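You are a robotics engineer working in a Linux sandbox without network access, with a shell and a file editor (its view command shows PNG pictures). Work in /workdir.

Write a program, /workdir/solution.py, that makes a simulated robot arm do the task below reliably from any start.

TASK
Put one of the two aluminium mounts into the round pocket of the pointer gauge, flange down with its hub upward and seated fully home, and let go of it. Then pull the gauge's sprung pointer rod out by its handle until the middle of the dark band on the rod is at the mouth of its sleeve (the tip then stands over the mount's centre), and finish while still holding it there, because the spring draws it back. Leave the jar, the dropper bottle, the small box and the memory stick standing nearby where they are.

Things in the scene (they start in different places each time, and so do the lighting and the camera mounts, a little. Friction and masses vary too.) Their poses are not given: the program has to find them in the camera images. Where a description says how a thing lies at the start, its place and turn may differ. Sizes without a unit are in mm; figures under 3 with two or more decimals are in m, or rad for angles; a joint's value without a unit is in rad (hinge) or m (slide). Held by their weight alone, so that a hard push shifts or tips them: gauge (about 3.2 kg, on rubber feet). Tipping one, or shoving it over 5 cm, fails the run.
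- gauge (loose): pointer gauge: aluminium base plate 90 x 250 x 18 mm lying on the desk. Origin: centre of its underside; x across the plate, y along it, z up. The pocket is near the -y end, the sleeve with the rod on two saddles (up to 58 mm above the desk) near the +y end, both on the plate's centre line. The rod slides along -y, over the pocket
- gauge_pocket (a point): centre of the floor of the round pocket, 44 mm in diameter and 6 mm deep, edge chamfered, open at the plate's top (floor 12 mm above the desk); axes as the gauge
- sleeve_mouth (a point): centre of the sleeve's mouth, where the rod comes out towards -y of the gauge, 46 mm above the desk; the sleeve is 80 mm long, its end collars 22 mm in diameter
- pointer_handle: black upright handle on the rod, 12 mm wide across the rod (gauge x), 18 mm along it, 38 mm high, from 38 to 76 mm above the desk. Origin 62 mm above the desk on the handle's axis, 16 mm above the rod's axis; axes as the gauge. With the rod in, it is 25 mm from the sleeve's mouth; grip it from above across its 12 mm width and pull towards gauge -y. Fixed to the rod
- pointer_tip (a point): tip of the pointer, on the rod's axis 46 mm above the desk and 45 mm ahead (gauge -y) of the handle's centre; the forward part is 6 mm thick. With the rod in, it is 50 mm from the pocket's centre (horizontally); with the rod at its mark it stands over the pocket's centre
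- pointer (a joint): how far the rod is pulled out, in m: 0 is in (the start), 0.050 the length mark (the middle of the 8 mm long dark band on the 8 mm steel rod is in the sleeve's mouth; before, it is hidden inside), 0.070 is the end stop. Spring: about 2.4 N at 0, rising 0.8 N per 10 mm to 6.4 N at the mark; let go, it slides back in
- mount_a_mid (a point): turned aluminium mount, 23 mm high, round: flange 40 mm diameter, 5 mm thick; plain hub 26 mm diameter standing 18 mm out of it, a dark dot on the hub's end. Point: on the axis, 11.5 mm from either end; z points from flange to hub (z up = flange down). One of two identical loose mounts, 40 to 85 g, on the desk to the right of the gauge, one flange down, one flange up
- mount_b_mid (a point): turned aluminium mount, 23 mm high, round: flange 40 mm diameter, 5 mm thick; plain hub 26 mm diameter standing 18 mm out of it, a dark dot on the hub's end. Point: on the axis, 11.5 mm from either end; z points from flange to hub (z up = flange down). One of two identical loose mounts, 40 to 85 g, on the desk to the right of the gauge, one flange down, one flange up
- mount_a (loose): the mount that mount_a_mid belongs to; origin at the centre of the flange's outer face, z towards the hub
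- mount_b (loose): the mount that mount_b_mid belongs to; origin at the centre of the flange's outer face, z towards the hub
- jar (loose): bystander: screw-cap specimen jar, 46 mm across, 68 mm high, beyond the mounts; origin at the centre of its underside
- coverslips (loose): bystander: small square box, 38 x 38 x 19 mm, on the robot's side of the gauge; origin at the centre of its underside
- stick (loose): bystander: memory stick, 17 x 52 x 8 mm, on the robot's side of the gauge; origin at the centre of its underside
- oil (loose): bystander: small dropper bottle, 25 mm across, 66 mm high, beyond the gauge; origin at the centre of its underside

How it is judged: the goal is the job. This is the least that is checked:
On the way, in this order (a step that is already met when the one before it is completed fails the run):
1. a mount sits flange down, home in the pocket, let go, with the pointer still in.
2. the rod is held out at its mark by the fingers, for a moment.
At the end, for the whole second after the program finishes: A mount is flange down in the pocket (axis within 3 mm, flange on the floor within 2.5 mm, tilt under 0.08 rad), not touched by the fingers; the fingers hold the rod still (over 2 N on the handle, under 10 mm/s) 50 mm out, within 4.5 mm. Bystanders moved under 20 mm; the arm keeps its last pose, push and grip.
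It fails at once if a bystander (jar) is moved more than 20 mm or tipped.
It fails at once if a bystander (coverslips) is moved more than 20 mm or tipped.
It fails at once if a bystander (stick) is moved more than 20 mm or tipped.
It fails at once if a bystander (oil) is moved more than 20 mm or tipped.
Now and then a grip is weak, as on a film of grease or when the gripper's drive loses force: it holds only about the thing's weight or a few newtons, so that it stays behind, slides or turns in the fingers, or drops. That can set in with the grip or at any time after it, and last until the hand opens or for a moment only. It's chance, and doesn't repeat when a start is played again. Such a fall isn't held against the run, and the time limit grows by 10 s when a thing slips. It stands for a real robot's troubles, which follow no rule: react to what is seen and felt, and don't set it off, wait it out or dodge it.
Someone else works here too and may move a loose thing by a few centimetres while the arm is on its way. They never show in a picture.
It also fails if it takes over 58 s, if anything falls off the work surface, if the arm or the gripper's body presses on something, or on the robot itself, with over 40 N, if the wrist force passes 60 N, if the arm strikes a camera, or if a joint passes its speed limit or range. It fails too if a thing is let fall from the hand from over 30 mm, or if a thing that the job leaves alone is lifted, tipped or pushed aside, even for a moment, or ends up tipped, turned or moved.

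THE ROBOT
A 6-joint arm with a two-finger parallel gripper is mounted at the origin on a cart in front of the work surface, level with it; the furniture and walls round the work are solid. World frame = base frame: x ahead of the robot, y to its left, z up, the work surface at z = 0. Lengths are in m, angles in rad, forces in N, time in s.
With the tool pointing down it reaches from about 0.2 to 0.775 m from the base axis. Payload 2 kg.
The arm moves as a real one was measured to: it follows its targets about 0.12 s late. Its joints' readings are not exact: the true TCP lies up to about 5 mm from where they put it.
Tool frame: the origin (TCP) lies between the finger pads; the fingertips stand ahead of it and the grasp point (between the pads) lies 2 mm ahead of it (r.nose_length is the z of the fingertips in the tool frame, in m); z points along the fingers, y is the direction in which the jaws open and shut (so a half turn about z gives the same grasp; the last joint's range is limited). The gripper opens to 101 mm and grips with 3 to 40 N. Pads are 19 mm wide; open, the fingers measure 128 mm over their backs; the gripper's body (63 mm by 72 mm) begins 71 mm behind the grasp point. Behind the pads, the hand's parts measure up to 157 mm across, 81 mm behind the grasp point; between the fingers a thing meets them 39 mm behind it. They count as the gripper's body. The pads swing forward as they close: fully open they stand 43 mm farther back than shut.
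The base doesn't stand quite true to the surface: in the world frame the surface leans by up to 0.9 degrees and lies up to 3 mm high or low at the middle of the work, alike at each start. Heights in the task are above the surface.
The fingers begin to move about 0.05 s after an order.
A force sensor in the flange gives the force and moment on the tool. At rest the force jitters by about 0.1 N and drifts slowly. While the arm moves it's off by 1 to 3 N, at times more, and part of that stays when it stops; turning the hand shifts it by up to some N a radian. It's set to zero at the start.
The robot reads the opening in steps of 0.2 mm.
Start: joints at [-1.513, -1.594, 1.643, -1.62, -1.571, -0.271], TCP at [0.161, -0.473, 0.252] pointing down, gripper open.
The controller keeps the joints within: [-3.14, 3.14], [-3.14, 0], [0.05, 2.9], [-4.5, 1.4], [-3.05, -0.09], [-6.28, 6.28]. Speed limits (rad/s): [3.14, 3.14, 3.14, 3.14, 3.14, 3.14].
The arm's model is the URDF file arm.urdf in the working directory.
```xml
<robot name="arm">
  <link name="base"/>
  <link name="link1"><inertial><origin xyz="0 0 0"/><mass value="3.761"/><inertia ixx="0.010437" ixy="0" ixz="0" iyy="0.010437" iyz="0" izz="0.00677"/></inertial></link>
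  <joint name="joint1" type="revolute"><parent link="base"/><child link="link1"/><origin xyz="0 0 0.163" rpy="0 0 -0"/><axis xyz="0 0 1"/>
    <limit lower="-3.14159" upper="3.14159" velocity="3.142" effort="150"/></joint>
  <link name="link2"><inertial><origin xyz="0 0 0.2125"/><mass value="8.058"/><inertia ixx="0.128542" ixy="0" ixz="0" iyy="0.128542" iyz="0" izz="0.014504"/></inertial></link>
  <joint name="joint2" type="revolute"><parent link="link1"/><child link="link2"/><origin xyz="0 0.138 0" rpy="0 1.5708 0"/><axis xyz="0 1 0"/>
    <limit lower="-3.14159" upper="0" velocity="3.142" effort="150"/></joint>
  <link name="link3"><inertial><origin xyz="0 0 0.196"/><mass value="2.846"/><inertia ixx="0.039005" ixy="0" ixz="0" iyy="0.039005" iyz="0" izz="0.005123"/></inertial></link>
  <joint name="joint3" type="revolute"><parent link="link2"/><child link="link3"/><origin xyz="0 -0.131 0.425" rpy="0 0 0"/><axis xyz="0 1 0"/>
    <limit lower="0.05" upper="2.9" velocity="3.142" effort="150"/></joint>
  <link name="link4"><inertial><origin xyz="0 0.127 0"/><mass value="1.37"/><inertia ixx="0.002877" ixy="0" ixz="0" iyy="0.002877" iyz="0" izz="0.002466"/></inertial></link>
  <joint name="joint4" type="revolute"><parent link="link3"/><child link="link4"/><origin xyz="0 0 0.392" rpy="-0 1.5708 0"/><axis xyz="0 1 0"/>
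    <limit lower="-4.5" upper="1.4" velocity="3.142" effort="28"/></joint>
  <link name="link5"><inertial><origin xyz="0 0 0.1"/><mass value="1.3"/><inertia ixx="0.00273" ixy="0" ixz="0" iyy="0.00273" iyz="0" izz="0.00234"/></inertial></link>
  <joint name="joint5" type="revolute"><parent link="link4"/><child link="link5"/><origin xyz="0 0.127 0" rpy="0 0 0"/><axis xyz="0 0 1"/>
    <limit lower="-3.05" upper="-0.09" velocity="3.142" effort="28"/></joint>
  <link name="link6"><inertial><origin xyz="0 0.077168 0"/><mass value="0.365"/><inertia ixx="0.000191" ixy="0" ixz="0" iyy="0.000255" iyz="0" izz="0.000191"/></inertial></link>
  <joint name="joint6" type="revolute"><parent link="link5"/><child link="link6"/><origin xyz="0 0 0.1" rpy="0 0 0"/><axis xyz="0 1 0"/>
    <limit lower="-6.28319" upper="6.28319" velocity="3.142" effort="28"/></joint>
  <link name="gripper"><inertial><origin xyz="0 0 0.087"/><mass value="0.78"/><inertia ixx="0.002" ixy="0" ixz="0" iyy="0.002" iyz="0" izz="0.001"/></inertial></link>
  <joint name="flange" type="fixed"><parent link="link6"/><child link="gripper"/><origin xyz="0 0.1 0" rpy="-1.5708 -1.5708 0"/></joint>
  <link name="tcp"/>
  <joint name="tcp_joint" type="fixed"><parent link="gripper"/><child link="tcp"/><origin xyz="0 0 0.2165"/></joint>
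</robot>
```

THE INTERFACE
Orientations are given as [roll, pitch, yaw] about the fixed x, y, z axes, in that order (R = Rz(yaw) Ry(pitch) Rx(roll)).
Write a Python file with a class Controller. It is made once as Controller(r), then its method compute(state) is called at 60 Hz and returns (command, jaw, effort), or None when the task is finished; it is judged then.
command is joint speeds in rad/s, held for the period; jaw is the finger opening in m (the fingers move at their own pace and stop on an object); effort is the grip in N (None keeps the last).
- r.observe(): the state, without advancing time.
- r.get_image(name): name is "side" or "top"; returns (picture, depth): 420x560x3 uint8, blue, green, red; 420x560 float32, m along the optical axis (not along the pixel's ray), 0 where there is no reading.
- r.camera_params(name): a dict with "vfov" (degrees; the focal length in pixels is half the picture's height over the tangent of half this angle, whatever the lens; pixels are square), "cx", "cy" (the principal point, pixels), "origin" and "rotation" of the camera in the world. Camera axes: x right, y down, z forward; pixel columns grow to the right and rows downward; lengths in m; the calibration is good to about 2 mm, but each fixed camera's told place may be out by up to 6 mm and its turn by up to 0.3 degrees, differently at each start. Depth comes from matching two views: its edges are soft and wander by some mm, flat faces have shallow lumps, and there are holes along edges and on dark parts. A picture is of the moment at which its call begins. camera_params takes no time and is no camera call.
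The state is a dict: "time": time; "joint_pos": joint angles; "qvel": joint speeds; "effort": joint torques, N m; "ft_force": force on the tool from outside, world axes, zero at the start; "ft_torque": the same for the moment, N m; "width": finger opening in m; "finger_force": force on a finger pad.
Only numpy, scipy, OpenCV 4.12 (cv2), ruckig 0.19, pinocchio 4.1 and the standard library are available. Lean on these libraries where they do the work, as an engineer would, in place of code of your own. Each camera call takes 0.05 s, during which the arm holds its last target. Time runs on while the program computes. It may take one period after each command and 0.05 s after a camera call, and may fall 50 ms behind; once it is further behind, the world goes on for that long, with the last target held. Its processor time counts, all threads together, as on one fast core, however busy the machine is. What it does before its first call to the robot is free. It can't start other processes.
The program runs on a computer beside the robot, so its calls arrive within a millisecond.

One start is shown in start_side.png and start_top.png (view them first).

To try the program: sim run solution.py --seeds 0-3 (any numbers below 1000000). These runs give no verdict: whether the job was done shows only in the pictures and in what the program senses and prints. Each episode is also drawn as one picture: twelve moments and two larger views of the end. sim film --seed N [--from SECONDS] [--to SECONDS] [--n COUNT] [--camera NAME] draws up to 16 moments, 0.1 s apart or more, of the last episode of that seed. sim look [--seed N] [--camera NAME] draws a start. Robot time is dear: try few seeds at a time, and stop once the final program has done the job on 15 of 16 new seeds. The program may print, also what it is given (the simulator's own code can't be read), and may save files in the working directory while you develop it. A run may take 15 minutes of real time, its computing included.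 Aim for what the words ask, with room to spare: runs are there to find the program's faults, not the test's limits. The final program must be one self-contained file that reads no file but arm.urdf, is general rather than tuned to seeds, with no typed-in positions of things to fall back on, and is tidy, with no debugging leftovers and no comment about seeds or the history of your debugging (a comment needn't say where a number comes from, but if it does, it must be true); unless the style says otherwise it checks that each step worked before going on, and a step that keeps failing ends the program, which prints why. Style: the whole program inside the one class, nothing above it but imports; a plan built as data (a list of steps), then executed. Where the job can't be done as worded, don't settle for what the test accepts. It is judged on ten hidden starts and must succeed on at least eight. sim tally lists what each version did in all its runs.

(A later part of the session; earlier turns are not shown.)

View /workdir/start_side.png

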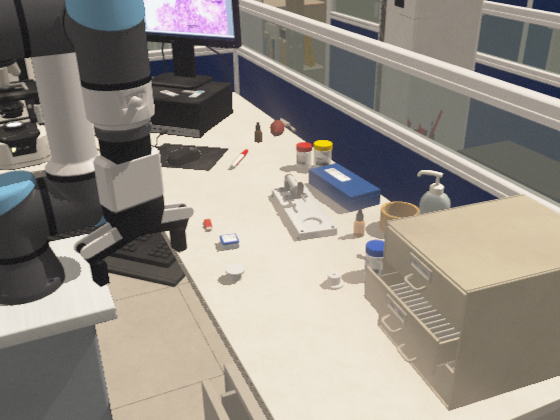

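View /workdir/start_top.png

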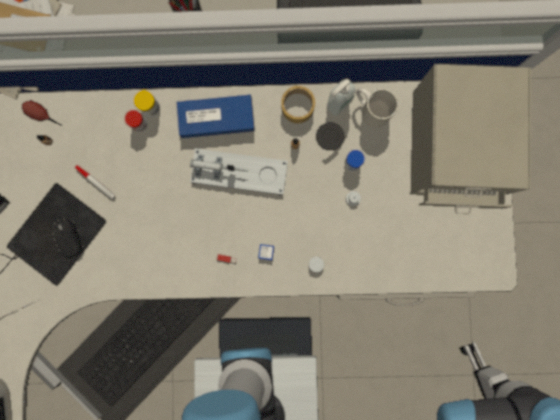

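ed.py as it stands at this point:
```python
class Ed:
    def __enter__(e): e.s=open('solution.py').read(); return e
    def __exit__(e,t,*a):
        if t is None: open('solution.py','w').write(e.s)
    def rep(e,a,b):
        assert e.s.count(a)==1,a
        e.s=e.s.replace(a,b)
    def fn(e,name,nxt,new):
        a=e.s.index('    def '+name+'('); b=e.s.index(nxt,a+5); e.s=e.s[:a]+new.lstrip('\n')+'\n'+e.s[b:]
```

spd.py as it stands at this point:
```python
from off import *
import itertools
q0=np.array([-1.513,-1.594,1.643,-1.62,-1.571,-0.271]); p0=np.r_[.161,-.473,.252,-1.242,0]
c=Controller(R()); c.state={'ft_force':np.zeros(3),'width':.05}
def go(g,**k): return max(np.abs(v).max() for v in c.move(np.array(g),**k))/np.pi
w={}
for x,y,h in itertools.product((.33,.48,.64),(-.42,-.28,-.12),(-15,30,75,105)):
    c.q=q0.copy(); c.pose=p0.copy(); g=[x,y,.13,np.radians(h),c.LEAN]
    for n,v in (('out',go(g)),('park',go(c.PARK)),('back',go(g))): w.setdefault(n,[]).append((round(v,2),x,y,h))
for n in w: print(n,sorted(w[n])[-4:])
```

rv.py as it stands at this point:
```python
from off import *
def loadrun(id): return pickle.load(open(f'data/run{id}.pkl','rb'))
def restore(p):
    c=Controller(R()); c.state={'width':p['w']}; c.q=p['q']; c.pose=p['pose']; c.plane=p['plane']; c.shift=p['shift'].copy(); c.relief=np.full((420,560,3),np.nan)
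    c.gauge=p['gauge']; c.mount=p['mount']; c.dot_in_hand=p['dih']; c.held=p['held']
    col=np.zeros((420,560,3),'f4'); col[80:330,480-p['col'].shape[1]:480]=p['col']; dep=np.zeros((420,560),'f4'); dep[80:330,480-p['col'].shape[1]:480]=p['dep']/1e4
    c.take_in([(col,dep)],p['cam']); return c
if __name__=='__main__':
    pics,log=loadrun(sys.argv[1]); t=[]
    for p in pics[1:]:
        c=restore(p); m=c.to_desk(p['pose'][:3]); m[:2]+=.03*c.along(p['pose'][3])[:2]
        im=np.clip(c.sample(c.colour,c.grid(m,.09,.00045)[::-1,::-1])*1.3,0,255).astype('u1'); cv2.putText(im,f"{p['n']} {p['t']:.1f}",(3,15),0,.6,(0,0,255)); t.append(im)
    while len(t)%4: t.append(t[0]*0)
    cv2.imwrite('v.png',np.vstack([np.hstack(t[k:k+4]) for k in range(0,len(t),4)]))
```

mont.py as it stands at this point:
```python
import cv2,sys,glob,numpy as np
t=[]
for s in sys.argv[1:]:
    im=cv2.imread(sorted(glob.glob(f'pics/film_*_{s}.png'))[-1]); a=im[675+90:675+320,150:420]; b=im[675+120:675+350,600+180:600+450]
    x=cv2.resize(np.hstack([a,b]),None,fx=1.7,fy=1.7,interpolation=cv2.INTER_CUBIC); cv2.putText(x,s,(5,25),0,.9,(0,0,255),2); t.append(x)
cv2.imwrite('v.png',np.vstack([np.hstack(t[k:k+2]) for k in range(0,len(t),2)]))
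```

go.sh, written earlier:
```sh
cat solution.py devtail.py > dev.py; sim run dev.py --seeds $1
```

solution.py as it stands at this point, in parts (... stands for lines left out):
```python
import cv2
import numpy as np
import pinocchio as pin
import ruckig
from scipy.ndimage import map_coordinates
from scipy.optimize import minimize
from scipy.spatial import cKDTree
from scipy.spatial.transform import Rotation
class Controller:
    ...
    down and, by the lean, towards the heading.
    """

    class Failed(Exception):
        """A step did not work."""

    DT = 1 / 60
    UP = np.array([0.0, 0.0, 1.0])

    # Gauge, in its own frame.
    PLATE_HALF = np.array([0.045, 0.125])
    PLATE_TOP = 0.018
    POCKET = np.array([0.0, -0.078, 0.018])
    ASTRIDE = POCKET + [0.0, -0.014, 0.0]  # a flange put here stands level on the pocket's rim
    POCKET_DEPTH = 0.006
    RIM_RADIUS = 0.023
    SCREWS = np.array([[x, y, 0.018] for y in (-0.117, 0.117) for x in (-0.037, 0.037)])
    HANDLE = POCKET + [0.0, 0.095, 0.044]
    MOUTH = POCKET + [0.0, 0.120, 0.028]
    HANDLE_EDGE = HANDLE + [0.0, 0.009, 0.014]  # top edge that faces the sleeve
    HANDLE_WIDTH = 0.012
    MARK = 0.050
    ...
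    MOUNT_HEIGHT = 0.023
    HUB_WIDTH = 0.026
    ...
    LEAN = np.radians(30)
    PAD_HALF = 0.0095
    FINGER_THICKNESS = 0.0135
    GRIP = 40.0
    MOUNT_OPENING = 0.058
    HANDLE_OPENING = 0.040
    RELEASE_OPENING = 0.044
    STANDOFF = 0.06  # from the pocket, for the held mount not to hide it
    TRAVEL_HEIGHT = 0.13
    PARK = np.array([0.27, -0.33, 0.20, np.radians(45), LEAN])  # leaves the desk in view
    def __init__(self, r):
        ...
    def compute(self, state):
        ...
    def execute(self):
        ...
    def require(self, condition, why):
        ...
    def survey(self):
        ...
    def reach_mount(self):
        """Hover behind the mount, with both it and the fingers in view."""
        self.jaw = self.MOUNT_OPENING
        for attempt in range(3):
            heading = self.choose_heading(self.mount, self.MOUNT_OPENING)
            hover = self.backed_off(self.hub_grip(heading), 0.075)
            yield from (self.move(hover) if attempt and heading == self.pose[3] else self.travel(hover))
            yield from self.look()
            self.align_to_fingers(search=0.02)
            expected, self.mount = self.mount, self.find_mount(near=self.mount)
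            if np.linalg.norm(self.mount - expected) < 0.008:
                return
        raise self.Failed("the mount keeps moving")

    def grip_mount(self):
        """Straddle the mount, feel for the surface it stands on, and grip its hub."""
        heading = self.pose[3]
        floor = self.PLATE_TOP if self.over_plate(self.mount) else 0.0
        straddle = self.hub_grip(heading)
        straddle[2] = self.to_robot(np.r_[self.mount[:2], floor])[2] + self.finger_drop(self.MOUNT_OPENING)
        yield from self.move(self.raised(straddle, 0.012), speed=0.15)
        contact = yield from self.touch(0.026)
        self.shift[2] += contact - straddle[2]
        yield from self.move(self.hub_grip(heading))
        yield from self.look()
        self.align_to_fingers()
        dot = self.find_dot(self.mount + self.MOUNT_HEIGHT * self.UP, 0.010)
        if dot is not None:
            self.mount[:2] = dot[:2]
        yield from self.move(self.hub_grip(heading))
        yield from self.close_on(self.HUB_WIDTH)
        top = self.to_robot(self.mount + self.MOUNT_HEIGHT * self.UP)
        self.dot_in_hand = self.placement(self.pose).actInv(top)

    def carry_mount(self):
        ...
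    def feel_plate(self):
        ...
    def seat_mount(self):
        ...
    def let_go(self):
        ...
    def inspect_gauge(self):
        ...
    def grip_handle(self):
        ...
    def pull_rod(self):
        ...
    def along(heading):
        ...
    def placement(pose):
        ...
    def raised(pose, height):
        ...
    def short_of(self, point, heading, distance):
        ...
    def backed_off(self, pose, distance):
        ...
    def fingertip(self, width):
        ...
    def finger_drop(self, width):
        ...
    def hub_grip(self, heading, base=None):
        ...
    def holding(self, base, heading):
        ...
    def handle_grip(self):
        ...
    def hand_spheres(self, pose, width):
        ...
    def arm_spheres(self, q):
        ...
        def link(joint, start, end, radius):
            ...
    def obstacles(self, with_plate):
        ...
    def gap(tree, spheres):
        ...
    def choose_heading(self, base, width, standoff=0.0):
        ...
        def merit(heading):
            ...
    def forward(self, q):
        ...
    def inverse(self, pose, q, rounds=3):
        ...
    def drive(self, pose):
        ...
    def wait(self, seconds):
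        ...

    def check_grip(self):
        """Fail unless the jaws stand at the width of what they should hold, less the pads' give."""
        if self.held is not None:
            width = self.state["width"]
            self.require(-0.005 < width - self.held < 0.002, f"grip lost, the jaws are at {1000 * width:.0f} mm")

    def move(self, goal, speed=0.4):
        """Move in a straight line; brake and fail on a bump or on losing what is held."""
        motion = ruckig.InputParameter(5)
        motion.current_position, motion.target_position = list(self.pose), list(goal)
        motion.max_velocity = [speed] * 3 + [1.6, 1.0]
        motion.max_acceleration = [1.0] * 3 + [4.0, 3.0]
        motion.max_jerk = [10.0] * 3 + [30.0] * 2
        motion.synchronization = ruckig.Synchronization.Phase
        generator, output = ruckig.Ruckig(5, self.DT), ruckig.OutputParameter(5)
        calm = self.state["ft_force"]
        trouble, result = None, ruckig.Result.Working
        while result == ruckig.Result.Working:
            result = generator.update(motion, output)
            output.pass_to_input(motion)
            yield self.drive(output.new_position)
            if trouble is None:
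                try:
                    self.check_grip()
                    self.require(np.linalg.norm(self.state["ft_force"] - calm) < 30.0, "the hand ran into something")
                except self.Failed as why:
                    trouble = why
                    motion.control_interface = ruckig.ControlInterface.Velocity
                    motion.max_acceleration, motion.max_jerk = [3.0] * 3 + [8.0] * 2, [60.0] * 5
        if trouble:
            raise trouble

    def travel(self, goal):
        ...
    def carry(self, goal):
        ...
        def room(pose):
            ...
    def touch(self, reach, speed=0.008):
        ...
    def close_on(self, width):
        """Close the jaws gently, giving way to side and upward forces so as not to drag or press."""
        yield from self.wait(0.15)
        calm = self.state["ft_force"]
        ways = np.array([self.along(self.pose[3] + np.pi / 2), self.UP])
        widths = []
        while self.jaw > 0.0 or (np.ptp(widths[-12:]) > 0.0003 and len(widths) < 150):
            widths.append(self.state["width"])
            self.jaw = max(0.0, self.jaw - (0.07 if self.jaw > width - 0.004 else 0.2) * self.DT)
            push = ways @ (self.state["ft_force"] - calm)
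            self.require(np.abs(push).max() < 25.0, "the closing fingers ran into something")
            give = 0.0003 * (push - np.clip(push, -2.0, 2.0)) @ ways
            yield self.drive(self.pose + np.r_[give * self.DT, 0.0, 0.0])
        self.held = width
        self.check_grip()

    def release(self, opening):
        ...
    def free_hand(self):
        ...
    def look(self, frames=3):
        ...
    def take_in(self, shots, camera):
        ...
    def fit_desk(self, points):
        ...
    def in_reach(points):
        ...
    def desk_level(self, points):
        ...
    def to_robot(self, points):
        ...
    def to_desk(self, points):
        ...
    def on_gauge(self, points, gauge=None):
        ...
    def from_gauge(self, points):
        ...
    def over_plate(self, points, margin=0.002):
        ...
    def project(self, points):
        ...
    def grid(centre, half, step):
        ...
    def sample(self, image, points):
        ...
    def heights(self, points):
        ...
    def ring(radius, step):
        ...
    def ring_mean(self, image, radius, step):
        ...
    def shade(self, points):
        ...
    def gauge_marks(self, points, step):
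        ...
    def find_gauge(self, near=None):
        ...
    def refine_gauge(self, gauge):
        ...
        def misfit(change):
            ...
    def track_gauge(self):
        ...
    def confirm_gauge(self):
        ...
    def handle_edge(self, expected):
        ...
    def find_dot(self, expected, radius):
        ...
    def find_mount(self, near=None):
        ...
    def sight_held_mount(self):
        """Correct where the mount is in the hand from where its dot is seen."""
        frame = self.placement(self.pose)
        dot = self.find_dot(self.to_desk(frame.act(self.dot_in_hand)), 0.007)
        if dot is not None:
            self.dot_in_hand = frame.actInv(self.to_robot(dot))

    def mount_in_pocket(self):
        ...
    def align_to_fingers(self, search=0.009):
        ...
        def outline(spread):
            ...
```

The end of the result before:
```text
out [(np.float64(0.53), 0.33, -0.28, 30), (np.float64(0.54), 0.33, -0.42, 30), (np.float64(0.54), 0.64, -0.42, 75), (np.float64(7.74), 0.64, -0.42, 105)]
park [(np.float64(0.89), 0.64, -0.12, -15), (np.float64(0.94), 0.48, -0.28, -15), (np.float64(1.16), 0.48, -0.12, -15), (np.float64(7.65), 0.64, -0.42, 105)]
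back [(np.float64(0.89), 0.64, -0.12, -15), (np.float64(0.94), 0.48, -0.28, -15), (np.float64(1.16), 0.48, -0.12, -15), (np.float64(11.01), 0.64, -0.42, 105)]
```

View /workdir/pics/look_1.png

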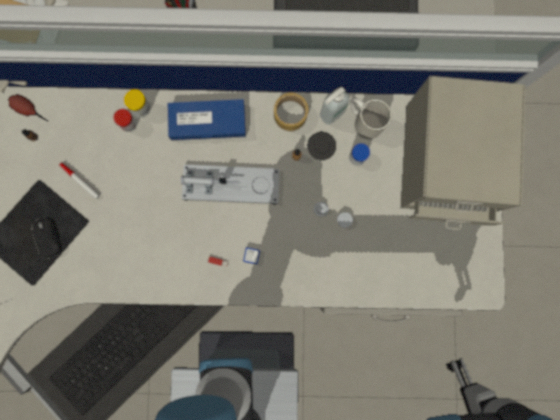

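```bash
cd /workdir; python3 - <<'E'
from ed import Ed
with Ed() as e:
    e.rep("motion.max_velocity = [speed] * 3 + [1.6, 1.0]","motion.max_velocity = self.speed_limits(goal, speed)")
    e.rep('''    def move(self, goal''','''    def speed_limits(self, goal, speed):
        """Speeds for the pose's five parts, lowered if a joint would turn too fast on the way to goal."""
        limits = np.array([speed] * 3 + [1.6, 1.0])
        legs = 10
        path = [self.q]
        for pose in np.linspace(self.pose, goal, legs + 1)[1:]:
            path.append(self.inverse(pose, path[-1]))
        joint_time = legs * np.abs(np.diff(path, axis=0)).max() / self.JOINT_SPEED
        pose_time = max(np.max(np.abs(goal - self.pose) / limits), self.DT)
        return list(limits * pose_time / max(pose_time, joint_time))

    def move(self, goal''')
    e.rep("    UP = np.array","    JOINT_SPEED = 2.0\n    UP = np.array")
E
python3 spd.py; sim run solution.py --seeds 200-207
```

```text
out [(np.float64(0.53), 0.33, -0.42, 75), (np.float64(0.53), 0.33, -0.28, 30), (np.float64(0.54), 0.33, -0.42, 30), (np.float64(8.65), 0.64, -0.42, 105)]
park [(np.float64(0.64), 0.64, -0.42, -15), (np.float64(0.64), 0.64, -0.28, -15), (np.float64(0.64), 0.64, -0.12, -15), (np.float64(7.65), 0.64, -0.42, 105)]
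back [(np.float64(0.64), 0.64, -0.42, -15), (np.float64(0.64), 0.64, -0.28, -15), (np.float64(0.64), 0.64, -0.12, -15), (np.float64(9.67), 0.64, -0.42, 105)]
seed 200: ran (25.66 s, 0.28 s of it while the program computed)
  peaks (forces smoothed over 0.04 s; joint_speed as a share of its limit): {'wrist_N': 9.56, 'joint_speed': 0.44}
  printed:
    24.4 s: mount seated, rod held at its mark.
seed 201: ran (24.53 s, 0.32 s of it while the program computed)
  peaks (forces smoothed over 0.04 s; joint_speed as a share of its limit): {'wrist_N': 8.72, 'joint_speed': 0.47}
  printed:
    23.2 s: mount seated, rod held at its mark.
seed 202: ran (24.31 s, 0.31 s of it while the program computed)
  peaks (forces smoothed over 0.04 s; joint_speed as a share of its limit): {'wrist_N': 23.94, 'joint_speed': 0.51}
  printed:
    23.0 s: mount seated, rod held at its mark.
seed 203: ran (27.87 s, 0.29 s of it while the program computed)
  peaks (forces smoothed over 0.04 s; joint_speed as a share of its limit): {'wrist_N': 9.09, 'joint_speed': 0.47}; upsets: ['mount_a was moved 23 mm at 2.1 s']
  printed:
    26.6 s: mount seated, rod held at its mark.
seed 204: ran (24.25 s, 0.23 s of it while the program computed)
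  peaks (forces smoothed over 0.04 s; joint_speed as a share of its limit): {'wrist_N': 9.88, 'joint_speed': 0.45}
  printed:
    22.9 s: mount seated, rod held at its mark.
seed 205: ran (28.27 s, 0.53 s of it while the program computed)
  peaks (forces smoothed over 0.04 s; joint_speed as a share of its limit): {'wrist_N': 9.46, 'joint_speed': 0.52}; upsets: ['mount_a was moved 21 mm at 1.8 s']
  printed:
    3.5 s: 'reach mount' failed: cannot see a mount that stands flange down
    27.0 s: mount seated, rod held at its mark.
seed 206: ran (19.5 s, 0.75 s of it while the program computed)
  peaks (forces smoothed over 0.04 s; joint_speed as a share of its limit): {'wrist_N': 1.41, 'joint_speed': 0.44}; upsets: ['mount_a was moved 22 mm at 2.0 s']
  printed:
    5.6 s: 'reach mount' failed: cannot see a mount that stands flange down
    9.8 s: 'reach mount' failed: cannot see a mount that stands flange down
    14.0 s: 'reach mount' failed: cannot see a mount that stands flange down
    18.2 s: 'reach mount' failed: cannot see a mount that stands flange down
    Giving up: 'reach mount' failed 4 times.
seed 207: ran (34.18 s, 0.66 s of it while the program computed)
  peaks (forces smoothed over 0.04 s; joint_speed as a share of its limit): {'wrist_N': 9.89, 'joint_speed': 0.63}; upsets: ['mount_a was moved 16 mm at 1.7 s']
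  printed:
    4.3 s: 'reach mount' failed: cannot see a mount that stands flange down
    8.8 s: 'reach mount' failed: cannot see a mount that stands flange down
    32.9 s: mount seated, rod held at its mark.
seed 200 drawn, picture: /workdir/pics/film_40_200.png
seed 201 drawn, picture: /workdir/pics/film_40_201.png
seed 202 drawn, picture: /workdir/pics/film_40_202.png
seed 203 drawn, picture: /workdir/pics/film_40_203.png
seed 204 drawn, picture: /workdir/pics/film_40_204.png
seed 205 drawn, picture: /workdir/pics/film_40_205.png
seed 206 drawn, picture: /workdir/pics/film_40_206.png
seed 207 drawn, picture: /workdir/pics/film_40_207.png
8 run
```

```bash
cd /workdir; sh go.sh 206-207 | grep -v -e shift -e 'gauge d' | head -60; sh go.sh 202
```

```text
seed 206: ran (19.79 s, 0.99 s of it while the program computed)
  peaks (forces smoothed over 0.04 s; joint_speed as a share of its limit): {'wrist_N': 1.41, 'joint_speed': 0.44}; upsets: ['mount_a was moved 22 mm at 2.0 s']
  printed:
    ID 42005
      0.4 OK survey hd -71 w 100.1 gauge [ 0.6292  0.0903 -0.1242] mount [ 0.4992 -0.2881 -0.    ]
    5.6 s: 'reach mount' failed: cannot see a mount that stands flange down
      7.7 OK survey hd 45 w 58.0 gauge [ 0.6292  0.0897 -0.1243] mount [ 0.4913 -0.2673  0.    ]
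    9.9 s: 'reach mount' failed: cannot see a mount that stands flange down
     11.9 OK survey hd 45 w 58.0 gauge [ 0.6292  0.0897 -0.1242] mount [ 0.4911 -0.2673  0.    ]
    14.2 s: 'reach mount' failed: cannot see a mount that stands flange down
     16.2 OK survey hd 45 w 58.0 gauge [ 0.6292  0.0903 -0.1242] mount [ 0.4911 -0.2672  0.    ]
    18.5 s: 'reach mount' failed: cannot see a mount that stands flange down
    Giving up: 'reach mount' failed 4 times.
seed 207: ran (29.68 s, 0.53 s of it while the program computed)
  peaks (forces smoothed over 0.04 s; joint_speed as a share of its limit): {'wrist_N': 9.95, 'joint_speed': 0.63}; upsets: ['mount_a was moved 16 mm at 1.8 s']
  printed:
    ID 39961
      0.4 OK survey hd -71 w 100.1 gauge [ 0.4614 -0.0162  0.0556] mount [ 0.5274 -0.2359  0.    ]
    4.4 s: 'reach mount' failed: cannot see a mount that stands flange down
      6.5 OK survey hd 45 w 58.0 gauge [ 0.4614 -0.0162  0.0556] mount [ 0.5437 -0.2348  0.    ]
      9.2 OK reach mount hd -15 w 58.0
     11.1   touch 16.0 after 7.2
     11.9   dot [ 0.2 -0.2]
     13.0 OK grip mount hd -15 w 23.1
     15.3   dot None
     15.3 OK carry mount hd 60 w 23.1
     18.1   touch 49.9 after 16.0
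     19.1   dot None
     19.1 OK feel plate hd 60 w 23.1
     20.5   touch 43.9 after 7.5
     20.5 OK seat mount hd 60 w 23.1
     20.7 OK let go hd 60 w 42.8
     22.3   dot [ 0.2 -2.3]
     22.3 OK inspect gauge hd 60 w 44.1 gauge [ 0.4614 -0.0162  0.0556] mount [ 0.5438 -0.235  -0.    ]
     26.2 OK grip handle hd 93 w 10.6
     26.6   rod 0.4
     28.4   rod 50.3
     28.4 OK pull rod hd 93 w 10.6
    28.4 s: mount seated, rod held at its mark.
seed 206 drawn, picture: /workdir/pics/film_42_206.png
seed 207 drawn, picture: /workdir/pics/film_42_207.png
2 run
seed 202: ran (24.37 s, 0.34 s of it while the program computed)
  peaks (forces smoothed over 0.04 s; joint_speed as a share of its limit): {'wrist_N': 23.96, 'joint_speed': 0.51}
  printed:
    ID 43442
      0.4 OK survey hd -71 w 100.1 gauge [ 0.4716 -0.1056 -0.1458] mount [ 0.3693 -0.3454  0.    ]
      3.7   shift [-4.  -0.5 -9.8]
      3.7 OK reach mount hd 75 w 58.0
      5.6   touch 16.4 after 6.8
      6.4   shift [-2.   0.5 -4.6]
      6.4   dot [0.1 0. ]
      7.5 OK grip mount hd 75 w 23.1
      9.2   shift [-1.5  0.5 -4.6]
      9.2   gauge d [ 0.  -0.1  3.1]
      9.2   dot [ 0.8 -0.1]
      9.2 OK carry mount hd 60 w 23.1
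     12.1   touch 50.2 after 16.1
     13.1   shift [-1.  -0.  -4.7]
     13.1   dot [ 0.3 -0.3]
     13.1 OK feel plate hd 60 w 23.1
     14.5   touch 44.1 after 7.5
     14.5 OK seat mount hd 60 w 23.1
     14.7 OK let go hd 60 w 42.8
     16.3   gauge d [ 0.3 -0.1  0.9]
     16.3   dot [ 0.1 -0.4]
     16.3 OK inspect gauge hd 60 w 44.1 gauge [ 0.4716 -0.1056 -0.1458] mount [ 0.3692 -0.3453  0.    ]
     18.1   shift [-0.5  2.5 -4.7]
     19.1   shift [-0.   2.  -4.7]
     20.1 OK grip handle hd 82 w 10.6
     20.5   rod -1.5
     22.2   rod 45.3
     23.1   rod 49.5
     23.1 OK pull rod hd 82 w 10.6
    23.1 s: mount seated, rod held at its mark.
seed 202 drawn, picture: /workdir/pics/film_43_202.png
1 run
```

```bash
cd /workdir; python3 rv.py 39961; mv v.png v2.png; python3 rv.py 42005; python3 - <<'E'
from rv import *
np.set_printoptions(suppress=True,linewidth=200,precision=1)
p,l=loadrun(43442); l[:,1:7]*=1e3; l[:,[10,12]]*=1e3
print(l[l[:,0]>19.6][::4][:42])
E
```

View /workdir/v.png

View /workdir/v2.png

```text
[[  19.6  472.8  -95.7   70.3  472.8  -95.7   70.3    0.1   -4.    -1.    26.6    0.    21.3]
 [  19.7  472.8  -95.7   70.3  472.8  -95.7   70.3    0.2   -4.1   -1.3   21.9    0.    16.7]
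 [  19.7  472.8  -95.7   70.3  472.8  -95.7   70.3   -0.4   -4.    -1.2   17.3    0.    12. ]
 [  19.8  472.6  -95.7   70.4  472.2  -95.7   70.2  -15.8   -5.8   12.1   13.     7.2    7.3]
 [  19.9  472.3  -95.6   70.7  471.7  -95.7   70.5  -16.9   -5.9   15.1   10.8   33.     0. ]
 [  19.9  472.1  -95.6   70.9  471.6  -95.7   70.6  -13.3   -6.     8.8   10.8   33.5    0. ]
 [  20.   471.9  -95.6   71.   471.5  -95.7   70.7  -10.2   -6.1    3.7   10.6   33.9    0. ]
 [  20.1  471.9  -95.6   71.   471.4  -95.7   70.7   -7.7   -6.    -0.2   10.6   34.1    0. ]
 [  20.1  471.9  -95.6   71.   471.3  -95.7   70.8   -5.7   -6.2   -1.6   10.6   34.2    0. ]
 [  20.2  471.9  -95.6   71.   471.3  -95.7   70.8   -5.3   -6.2   -2.3   10.6   34.3    0. ]
 [  20.3  471.9  -95.6   71.   471.3  -95.7   70.8   -5.2   -6.1   -2.2   10.6   34.3    0. ]
 [  20.5  471.8  -95.6   71.   471.3  -95.7   70.8   -4.6   -6.1   -2.4   10.6   34.3    0. ]
 [  20.6  471.6  -97.1   71.1  471.3  -95.8   70.8   -4.6   -5.9   -2.5   10.6   34.3    0. ]
 [  20.6  471.2 -100.4   71.1  471.2  -96.    70.8   -3.4   -0.3   -4.1   10.6   34.7    0. ]
 [  20.7  470.7 -103.7   71.1  470.9  -97.6   70.8   -3.5    0.2   -3.9   10.6   34.6    0. ]
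 [  20.8  470.2 -107.    71.1  470.5 -100.3   70.8   -3.9   -0.2   -3.8   10.6   34.6    0. ]
 [  20.8  469.7 -110.4   71.1  470.1 -103.5   70.8   -3.8    0.8   -3.2   10.6   34.6    0. ]
 [  20.9  469.2 -113.7   71.1  469.6 -106.7   70.8   -4.4    0.9   -2.9   10.6   34.7    0. ]
 [  21.   468.7 -117.    71.1  469.1 -110.    70.8   -4.     0.5   -3.    10.6   34.7    0. ]
 [  21.   468.2 -120.4   71.1  468.6 -113.3   70.8   -4.1    0.8   -2.7   10.6   34.7    0. ]
 [  21.1  467.7 -123.7   71.1  468.1 -116.6   70.8   -4.     2.2   -2.7   10.6   34.7    0. ]
 [  21.2  467.2 -127.    71.1  467.6 -119.9   70.8   -4.     1.9   -2.6   10.6   34.7    0. ]
 [  21.2  466.7 -130.4   71.1  467.1 -123.2   70.8   -3.9    1.9   -2.4   10.6   34.7    0. ]
 [  21.3  466.3 -133.7   71.1  466.6 -126.5   70.8   -4.     2.7   -2.3   10.6   34.6    0. ]
 [  21.4  465.8 -137.    71.1  466.1 -129.8   70.8   -4.7    2.9   -2.5   10.6   34.6    0. ]
 [  21.4  465.3 -140.4   71.1  465.6 -133.1   70.8   -4.5    1.7   -1.9   10.6   34.6    0. ]
 [  21.5  464.8 -143.6   71.1  465.1 -136.4   70.8   -4.9    3.5   -1.7   10.6   34.6    0. ]
 [  21.6  464.6 -145.    71.1  464.7 -139.6   70.9   -4.8    3.    -1.8   10.6   34.6    0. ]
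 [  21.6  464.6 -145.    71.1  464.3 -142.2   70.9   -4.9    2.8   -1.5   10.6   34.7    0. ]
 [  21.7  464.6 -145.    71.1  464.1 -143.5   70.9   -4.6    3.2   -0.8   10.6   34.7    0. ]
 [  21.8  464.6 -145.    71.1  464.  -143.9   70.9   -4.8    3.3   -1.4   10.6   34.7    0. ]
 [  21.8  464.6 -145.    71.1  464.  -144.    70.9   -4.8    3.2   -1.9   10.6   34.7    0. ]
 [  21.9  464.6 -145.    71.1  464.  -144.1   70.9   -4.2    3.3   -2.2   10.6   34.6    0. ]
 [  22.   464.6 -145.    71.1  464.  -144.1   70.9   -4.2    3.7   -1.8   10.6   34.6    0. ]
 [  22.   464.6 -145.    71.1  464.  -144.1   70.9   -4.6    3.3   -2.4   10.6   34.6    0. ]
 [  22.2  464.6 -145.1   71.1  464.  -144.1   70.9   -4.4    3.2   -2.    10.6   34.6    0. ]
 [  22.3  464.4 -146.4   71.1  464.  -144.1   70.9   -4.2    3.7   -2.2   10.6   34.6    0. ]
 [  22.4  464.2 -148.    71.1  463.9 -144.6   70.9   -4.5    4.4   -2.6   10.6   34.6    0. ]
 [  22.4  464.1 -148.3   71.1  463.7 -145.7   70.9   -5.2    3.6   -2.1   10.6   34.6    0. ]
 [  22.5  464.1 -148.3   71.1  463.6 -146.7   70.9   -4.8    3.4   -1.5   10.6   34.7    0. ]
 [  22.6  464.1 -148.3   71.1  463.5 -147.1   70.9   -4.7    3.7   -1.6   10.6   34.7    0. ]
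 [  22.6  464.1 -148.3   71.1  463.6 -147.2   70.9   -4.2    3.8   -1.7   10.6   34.7    0. ]]
```

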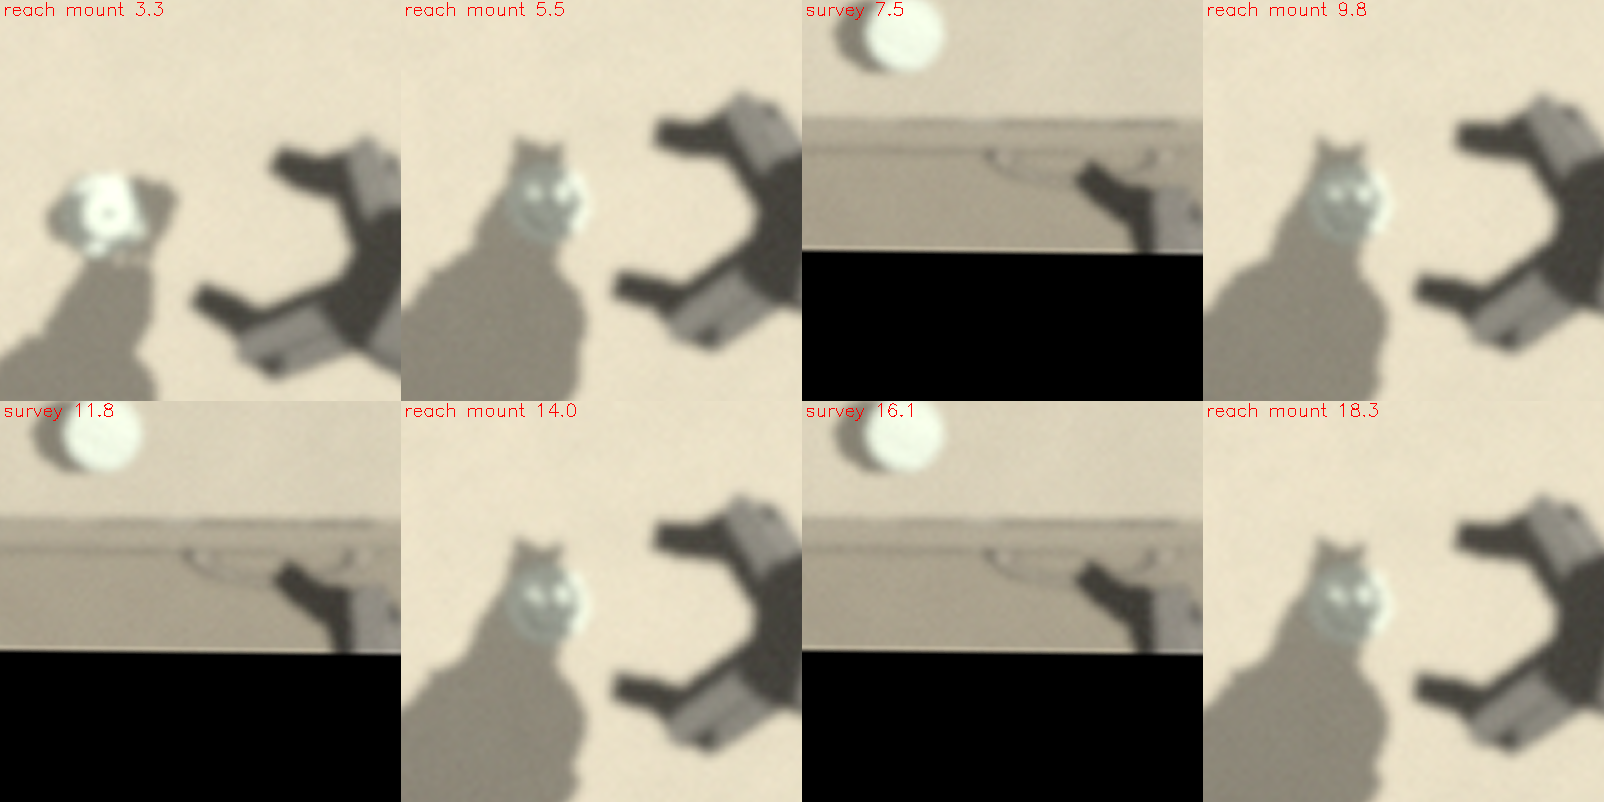

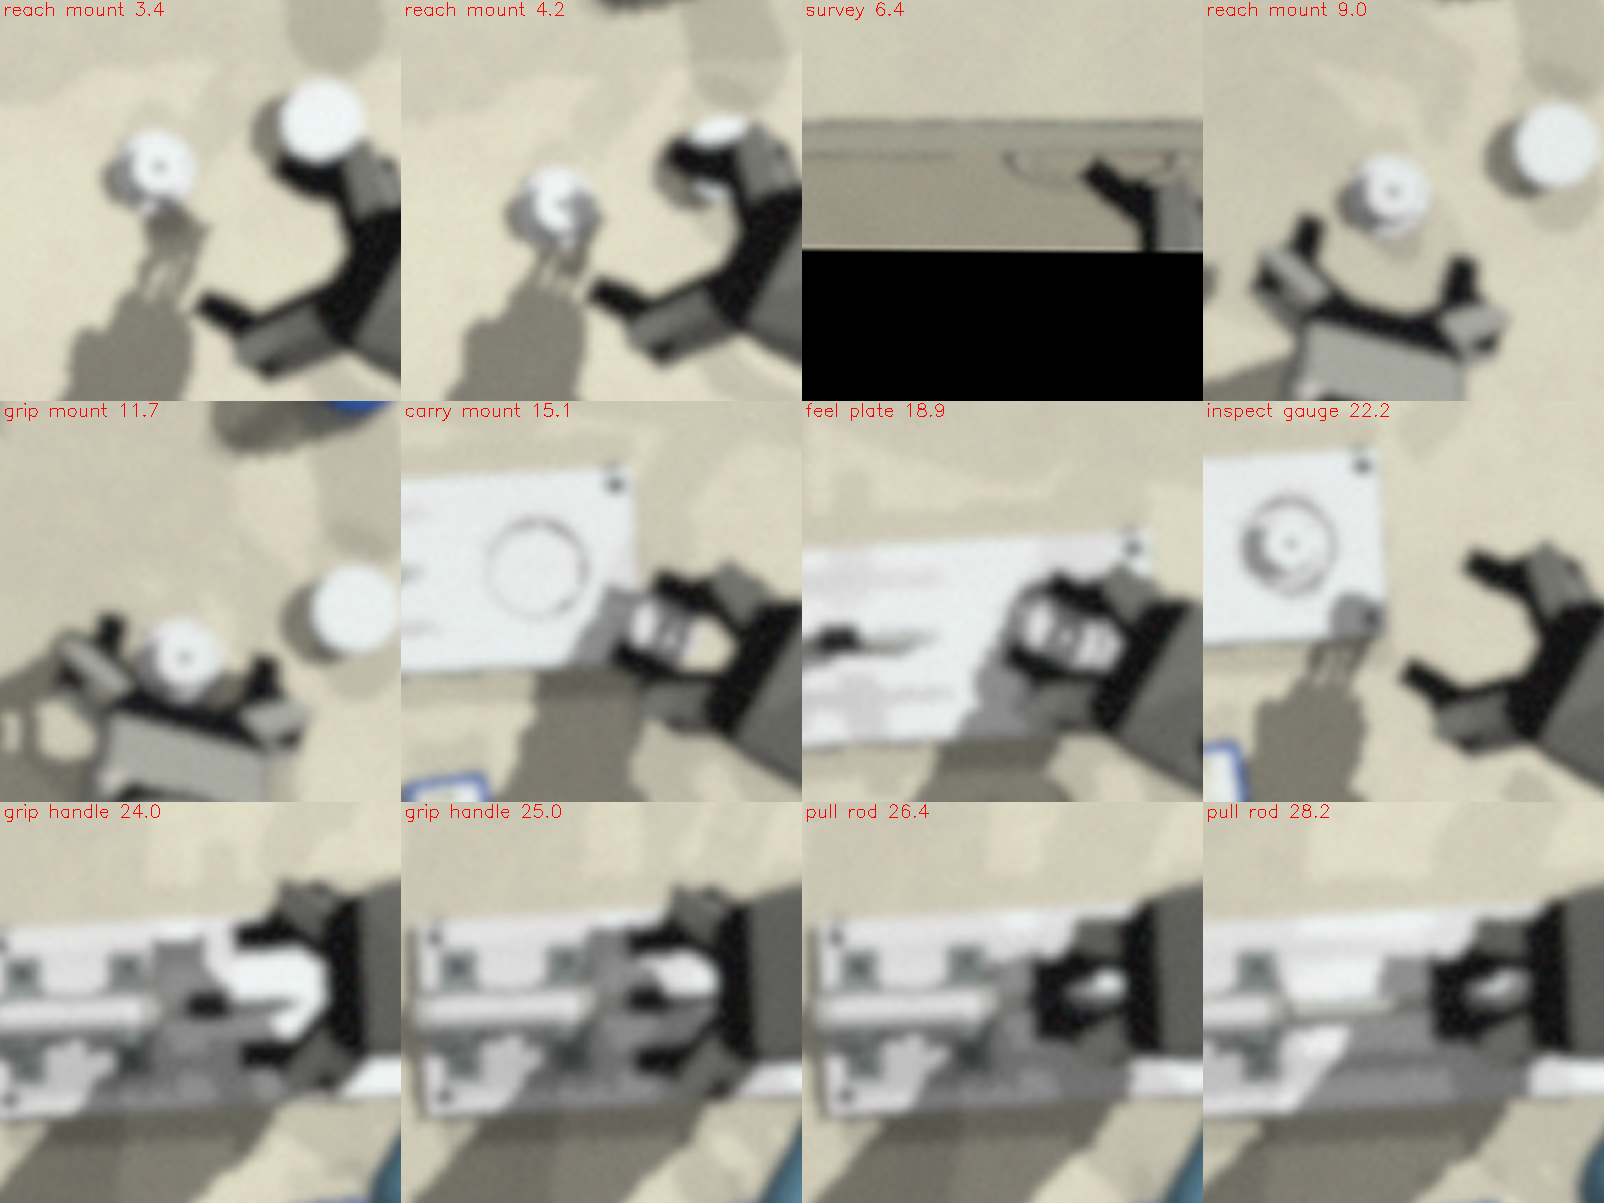

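```bash
cd /workdir; python3 - <<'E'
from ed import Ed
with Ed() as e:
    e.rep('''            expected, self.mount = self.mount, self.find_mount(near=self.mount)
            if np.linalg.norm(self.mount - expected) < 0.008:
                return
        raise self.Failed("the mount keeps moving")
''','''            expected = self.mount
            self.mount = yield from self.sight_mount([self.backed_off(hover, 0.075), self.raised(hover, 0.09)])
            if np.linalg.norm(self.mount - expected) < 0.008:
                return
        raise self.Failed("the mount keeps moving")

    def sight_mount(self, vantages):
        """Find the mount in the last look or, if the hand or its shadow hides the dot, from other poses."""
        for pose in vantages:
            try:
                return self.find_mount(near=self.mount)
            except self.Failed:
                yield from self.move(pose)
                yield from self.look()
        return self.find_mount(near=self.mount)
''')
    e.rep('''        dot = self.find_dot(self.mount + self.MOUNT_HEIGHT * self.UP, 0.010)
        if dot is not None:
            self.mount[:2] = dot[:2]
''','')
    e.rep('''        if dot is not None:
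            self.dot_in_hand = frame.actInv(self.to_robot(dot))
''','''        if dot is not None:
            seen = frame.actInv(self.to_robot(dot))
            if abs(seen[1]) < 0.003:  # the true dot is midway between the jaws
                self.dot_in_hand = seen
''')
    e.rep('''            self.jaw = max(0.0, self.jaw - (0.07 if self.jaw > width - 0.004 else 0.2) * self.DT)
''','''            meeting = -0.003 < self.jaw - width < 0.007
            self.jaw = max(0.0, self.jaw - (0.015 if meeting else 0.12) * self.DT)
''')
E
sh go.sh 206-207 | grep -v -e 'gauge d' ; sh go.sh 202 | head -3
```

```text
seed 206: ran (28.52 s, 0.34 s of it while the program computed)
  peaks (forces smoothed over 0.04 s; joint_speed as a share of its limit): {'wrist_N': 7.8, 'joint_speed': 0.44}; upsets: ['mount_a was moved 22 mm at 2.1 s']
  printed:
    ID 42005
      0.4 OK survey hd -71 w 100.1 gauge [ 0.6292  0.0903 -0.1242] mount [ 0.4992 -0.2881 -0.    ]
      3.5   shift [3.5 2.5 0.4]
      4.4   shift [3.5 2.5 0.4]
      6.3 OK reach mount hd 60 w 58.0
      8.9   touch 15.8 after 7.4
      9.7   shift [3.5 1.5 5. ]
     11.1 OK grip mount hd 60 w 23.1
     13.3   shift [5.  1.5 5. ]
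     13.3   dot [-0.   1.3]
     13.3 OK carry mount hd 60 w 23.1
     16.0   touch 49.6 after 14.8
     16.9   shift [5.5 1.5 6.2]
     16.9   dot [0.5 0. ]
     16.9 OK feel plate hd 60 w 23.1
     18.3   touch 43.6 after 7.5
     18.3 OK seat mount hd 60 w 23.1
     18.5 OK let go hd 60 w 42.8
     20.1   dot [-0.3 -2. ]
     20.1 OK inspect gauge hd 60 w 44.1 gauge [ 0.6292  0.0903 -0.1242] mount [ 0.491  -0.2672  0.    ]
     22.0   shift [3.5 3.  6.2]
     22.9   shift [4.  2.5 6.2]
     24.2 OK grip handle hd 83 w 10.6
     24.7   rod 1.2
     26.4   rod 49.7
     27.2   rod 51.2
     27.2 OK pull rod hd 83 w 10.6
    27.2 s: mount seated, rod held at its mark.
seed 207: ran (26.47 s, 0.33 s of it while the program computed)
  peaks (forces smoothed over 0.04 s; joint_speed as a share of its limit): {'wrist_N': 7.85, 'joint_speed': 0.42}; upsets: ['mount_a was moved 16 mm at 1.8 s']
  printed:
    ID 39961
      0.4 OK survey hd -71 w 100.1 gauge [ 0.4614 -0.0162  0.0556] mount [ 0.5274 -0.2359  0.    ]
      3.5   shift [ 6.5  3.5 -3.3]
      4.4   shift [ 7.   1.5 -3.3]
      5.4 OK reach mount hd 60 w 58.0
      7.8   touch 15.7 after 7.5
      8.6   shift [6.5 2.  1.2]
     10.0 OK grip mount hd 60 w 23.1
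     11.7   shift [7.  2.  1.2]
     11.7   dot None
     11.7 OK carry mount hd 60 w 23.1
     14.6   touch 49.9 after 15.9
     15.6   shift [7.5 1.5 1.3]
     15.6   dot None
     15.6 OK feel plate hd 60 w 23.1
     16.9   touch 43.8 after 7.5
     16.9 OK seat mount hd 60 w 23.1
     17.1 OK let go hd 60 w 42.8
     18.8   dot [ 0.5 -0.7]
     18.8 OK inspect gauge hd 60 w 44.1 gauge [ 0.4614 -0.0162  0.0556] mount [ 0.5437 -0.2349 -0.    ]
     20.6   shift [5.5 4.  1.3]
     21.6   shift [6.5 2.  1.3]
     23.0 OK grip handle hd 93 w 10.6
     23.4   rod 1.0
     25.2   rod 50.1
     25.2 OK pull rod hd 93 w 10.6
    25.2 s: mount seated, rod held at its mark.
seed 206 drawn, picture: /workdir/pics/film_45_206.png
seed 207 drawn, picture: /workdir/pics/film_45_207.png
2 run
seed 202: ran (25.93 s, 0.45 s of it while the program computed)
  peaks (forces smoothed over 0.04 s; joint_speed as a share of its limit): {'wrist_N': 18.14, 'joint_speed': 0.51}
  printed:
```

```bash
cd /workdir; md5sum solution.py; sim run solution.py --seeds 300-307 | grep -v -e drawn -e printed; python3 mont.py $(seq 300 307)
```

View /workdir/v.png

```text
4c3e6f69273f029d621ae1711921c5ad  solution.py
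seed 300: ran (51.35 s, 0.55 s of it while the program computed)
  peaks (forces smoothed over 0.04 s; joint_speed as a share of its limit): {'wrist_N': 17.5, 'joint_speed': 0.48}; upsets: ['mount_a was moved 15 mm at 1.9 s']
    23.8 s: 'seat mount' failed: the flange does not go down into the pocket
    50.0 s: mount seated, rod held at its mark.
seed 301: ran (28.25 s, 0.32 s of it while the program computed)
  peaks (forces smoothed over 0.04 s; joint_speed as a share of its limit): {'wrist_N': 7.74, 'joint_speed': 0.58}; upsets: ['mount_a was moved 23 mm at 1.4 s']
    26.9 s: mount seated, rod held at its mark.
seed 302: ran (26.69 s, 0.28 s of it while the program computed)
  peaks (forces smoothed over 0.04 s; joint_speed as a share of its limit): {'wrist_N': 7.0, 'joint_speed': 0.51}; upsets: ['mount_a was moved 35 mm at 1.4 s']
    25.4 s: mount seated, rod held at its mark.
seed 303: ran (25.17 s, 0.28 s of it while the program computed)
  peaks (forces smoothed over 0.04 s; joint_speed as a share of its limit): {'wrist_N': 8.22, 'joint_speed': 0.48}
    23.9 s: mount seated, rod held at its mark.
seed 304: ran (25.07 s, 0.3 s of it while the program computed)
  peaks (forces smoothed over 0.04 s; joint_speed as a share of its limit): {'wrist_N': 7.64, 'joint_speed': 0.43}
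    23.8 s: mount seated, rod held at its mark.
seed 305: ran (27.97 s, 0.31 s of it while the program computed)
  peaks (forces smoothed over 0.04 s; joint_speed as a share of its limit): {'wrist_N': 11.15, 'joint_speed': 0.39}; upsets: ['mount_a was moved 32 mm at 1.7 s']
    26.7 s: mount seated, rod held at its mark.
seed 306: ran (27.59 s, 0.34 s of it while the program computed)
  peaks (forces smoothed over 0.04 s; joint_speed as a share of its limit): {'wrist_N': 14.19, 'joint_speed': 0.44}; upsets: ['mount_a was moved 31 mm at 1.6 s']
    26.3 s: mount seated, rod held at its mark.
seed 307: ran (6.77 s, 0.68 s of it while the program computed)
  peaks (forces smoothed over 0.04 s; joint_speed as a share of its limit): {'wrist_N': 0.95, 'joint_speed': 0.57}
    0.4 s: 'survey' failed: cannot see a mount that stands flange down
    3.5 s: 'survey' failed: cannot see a mount that stands flange down
    5.2 s: 'survey' failed: cannot see a mount that stands flange down
    Giving up: 'survey' failed 3 times.
8 run
```

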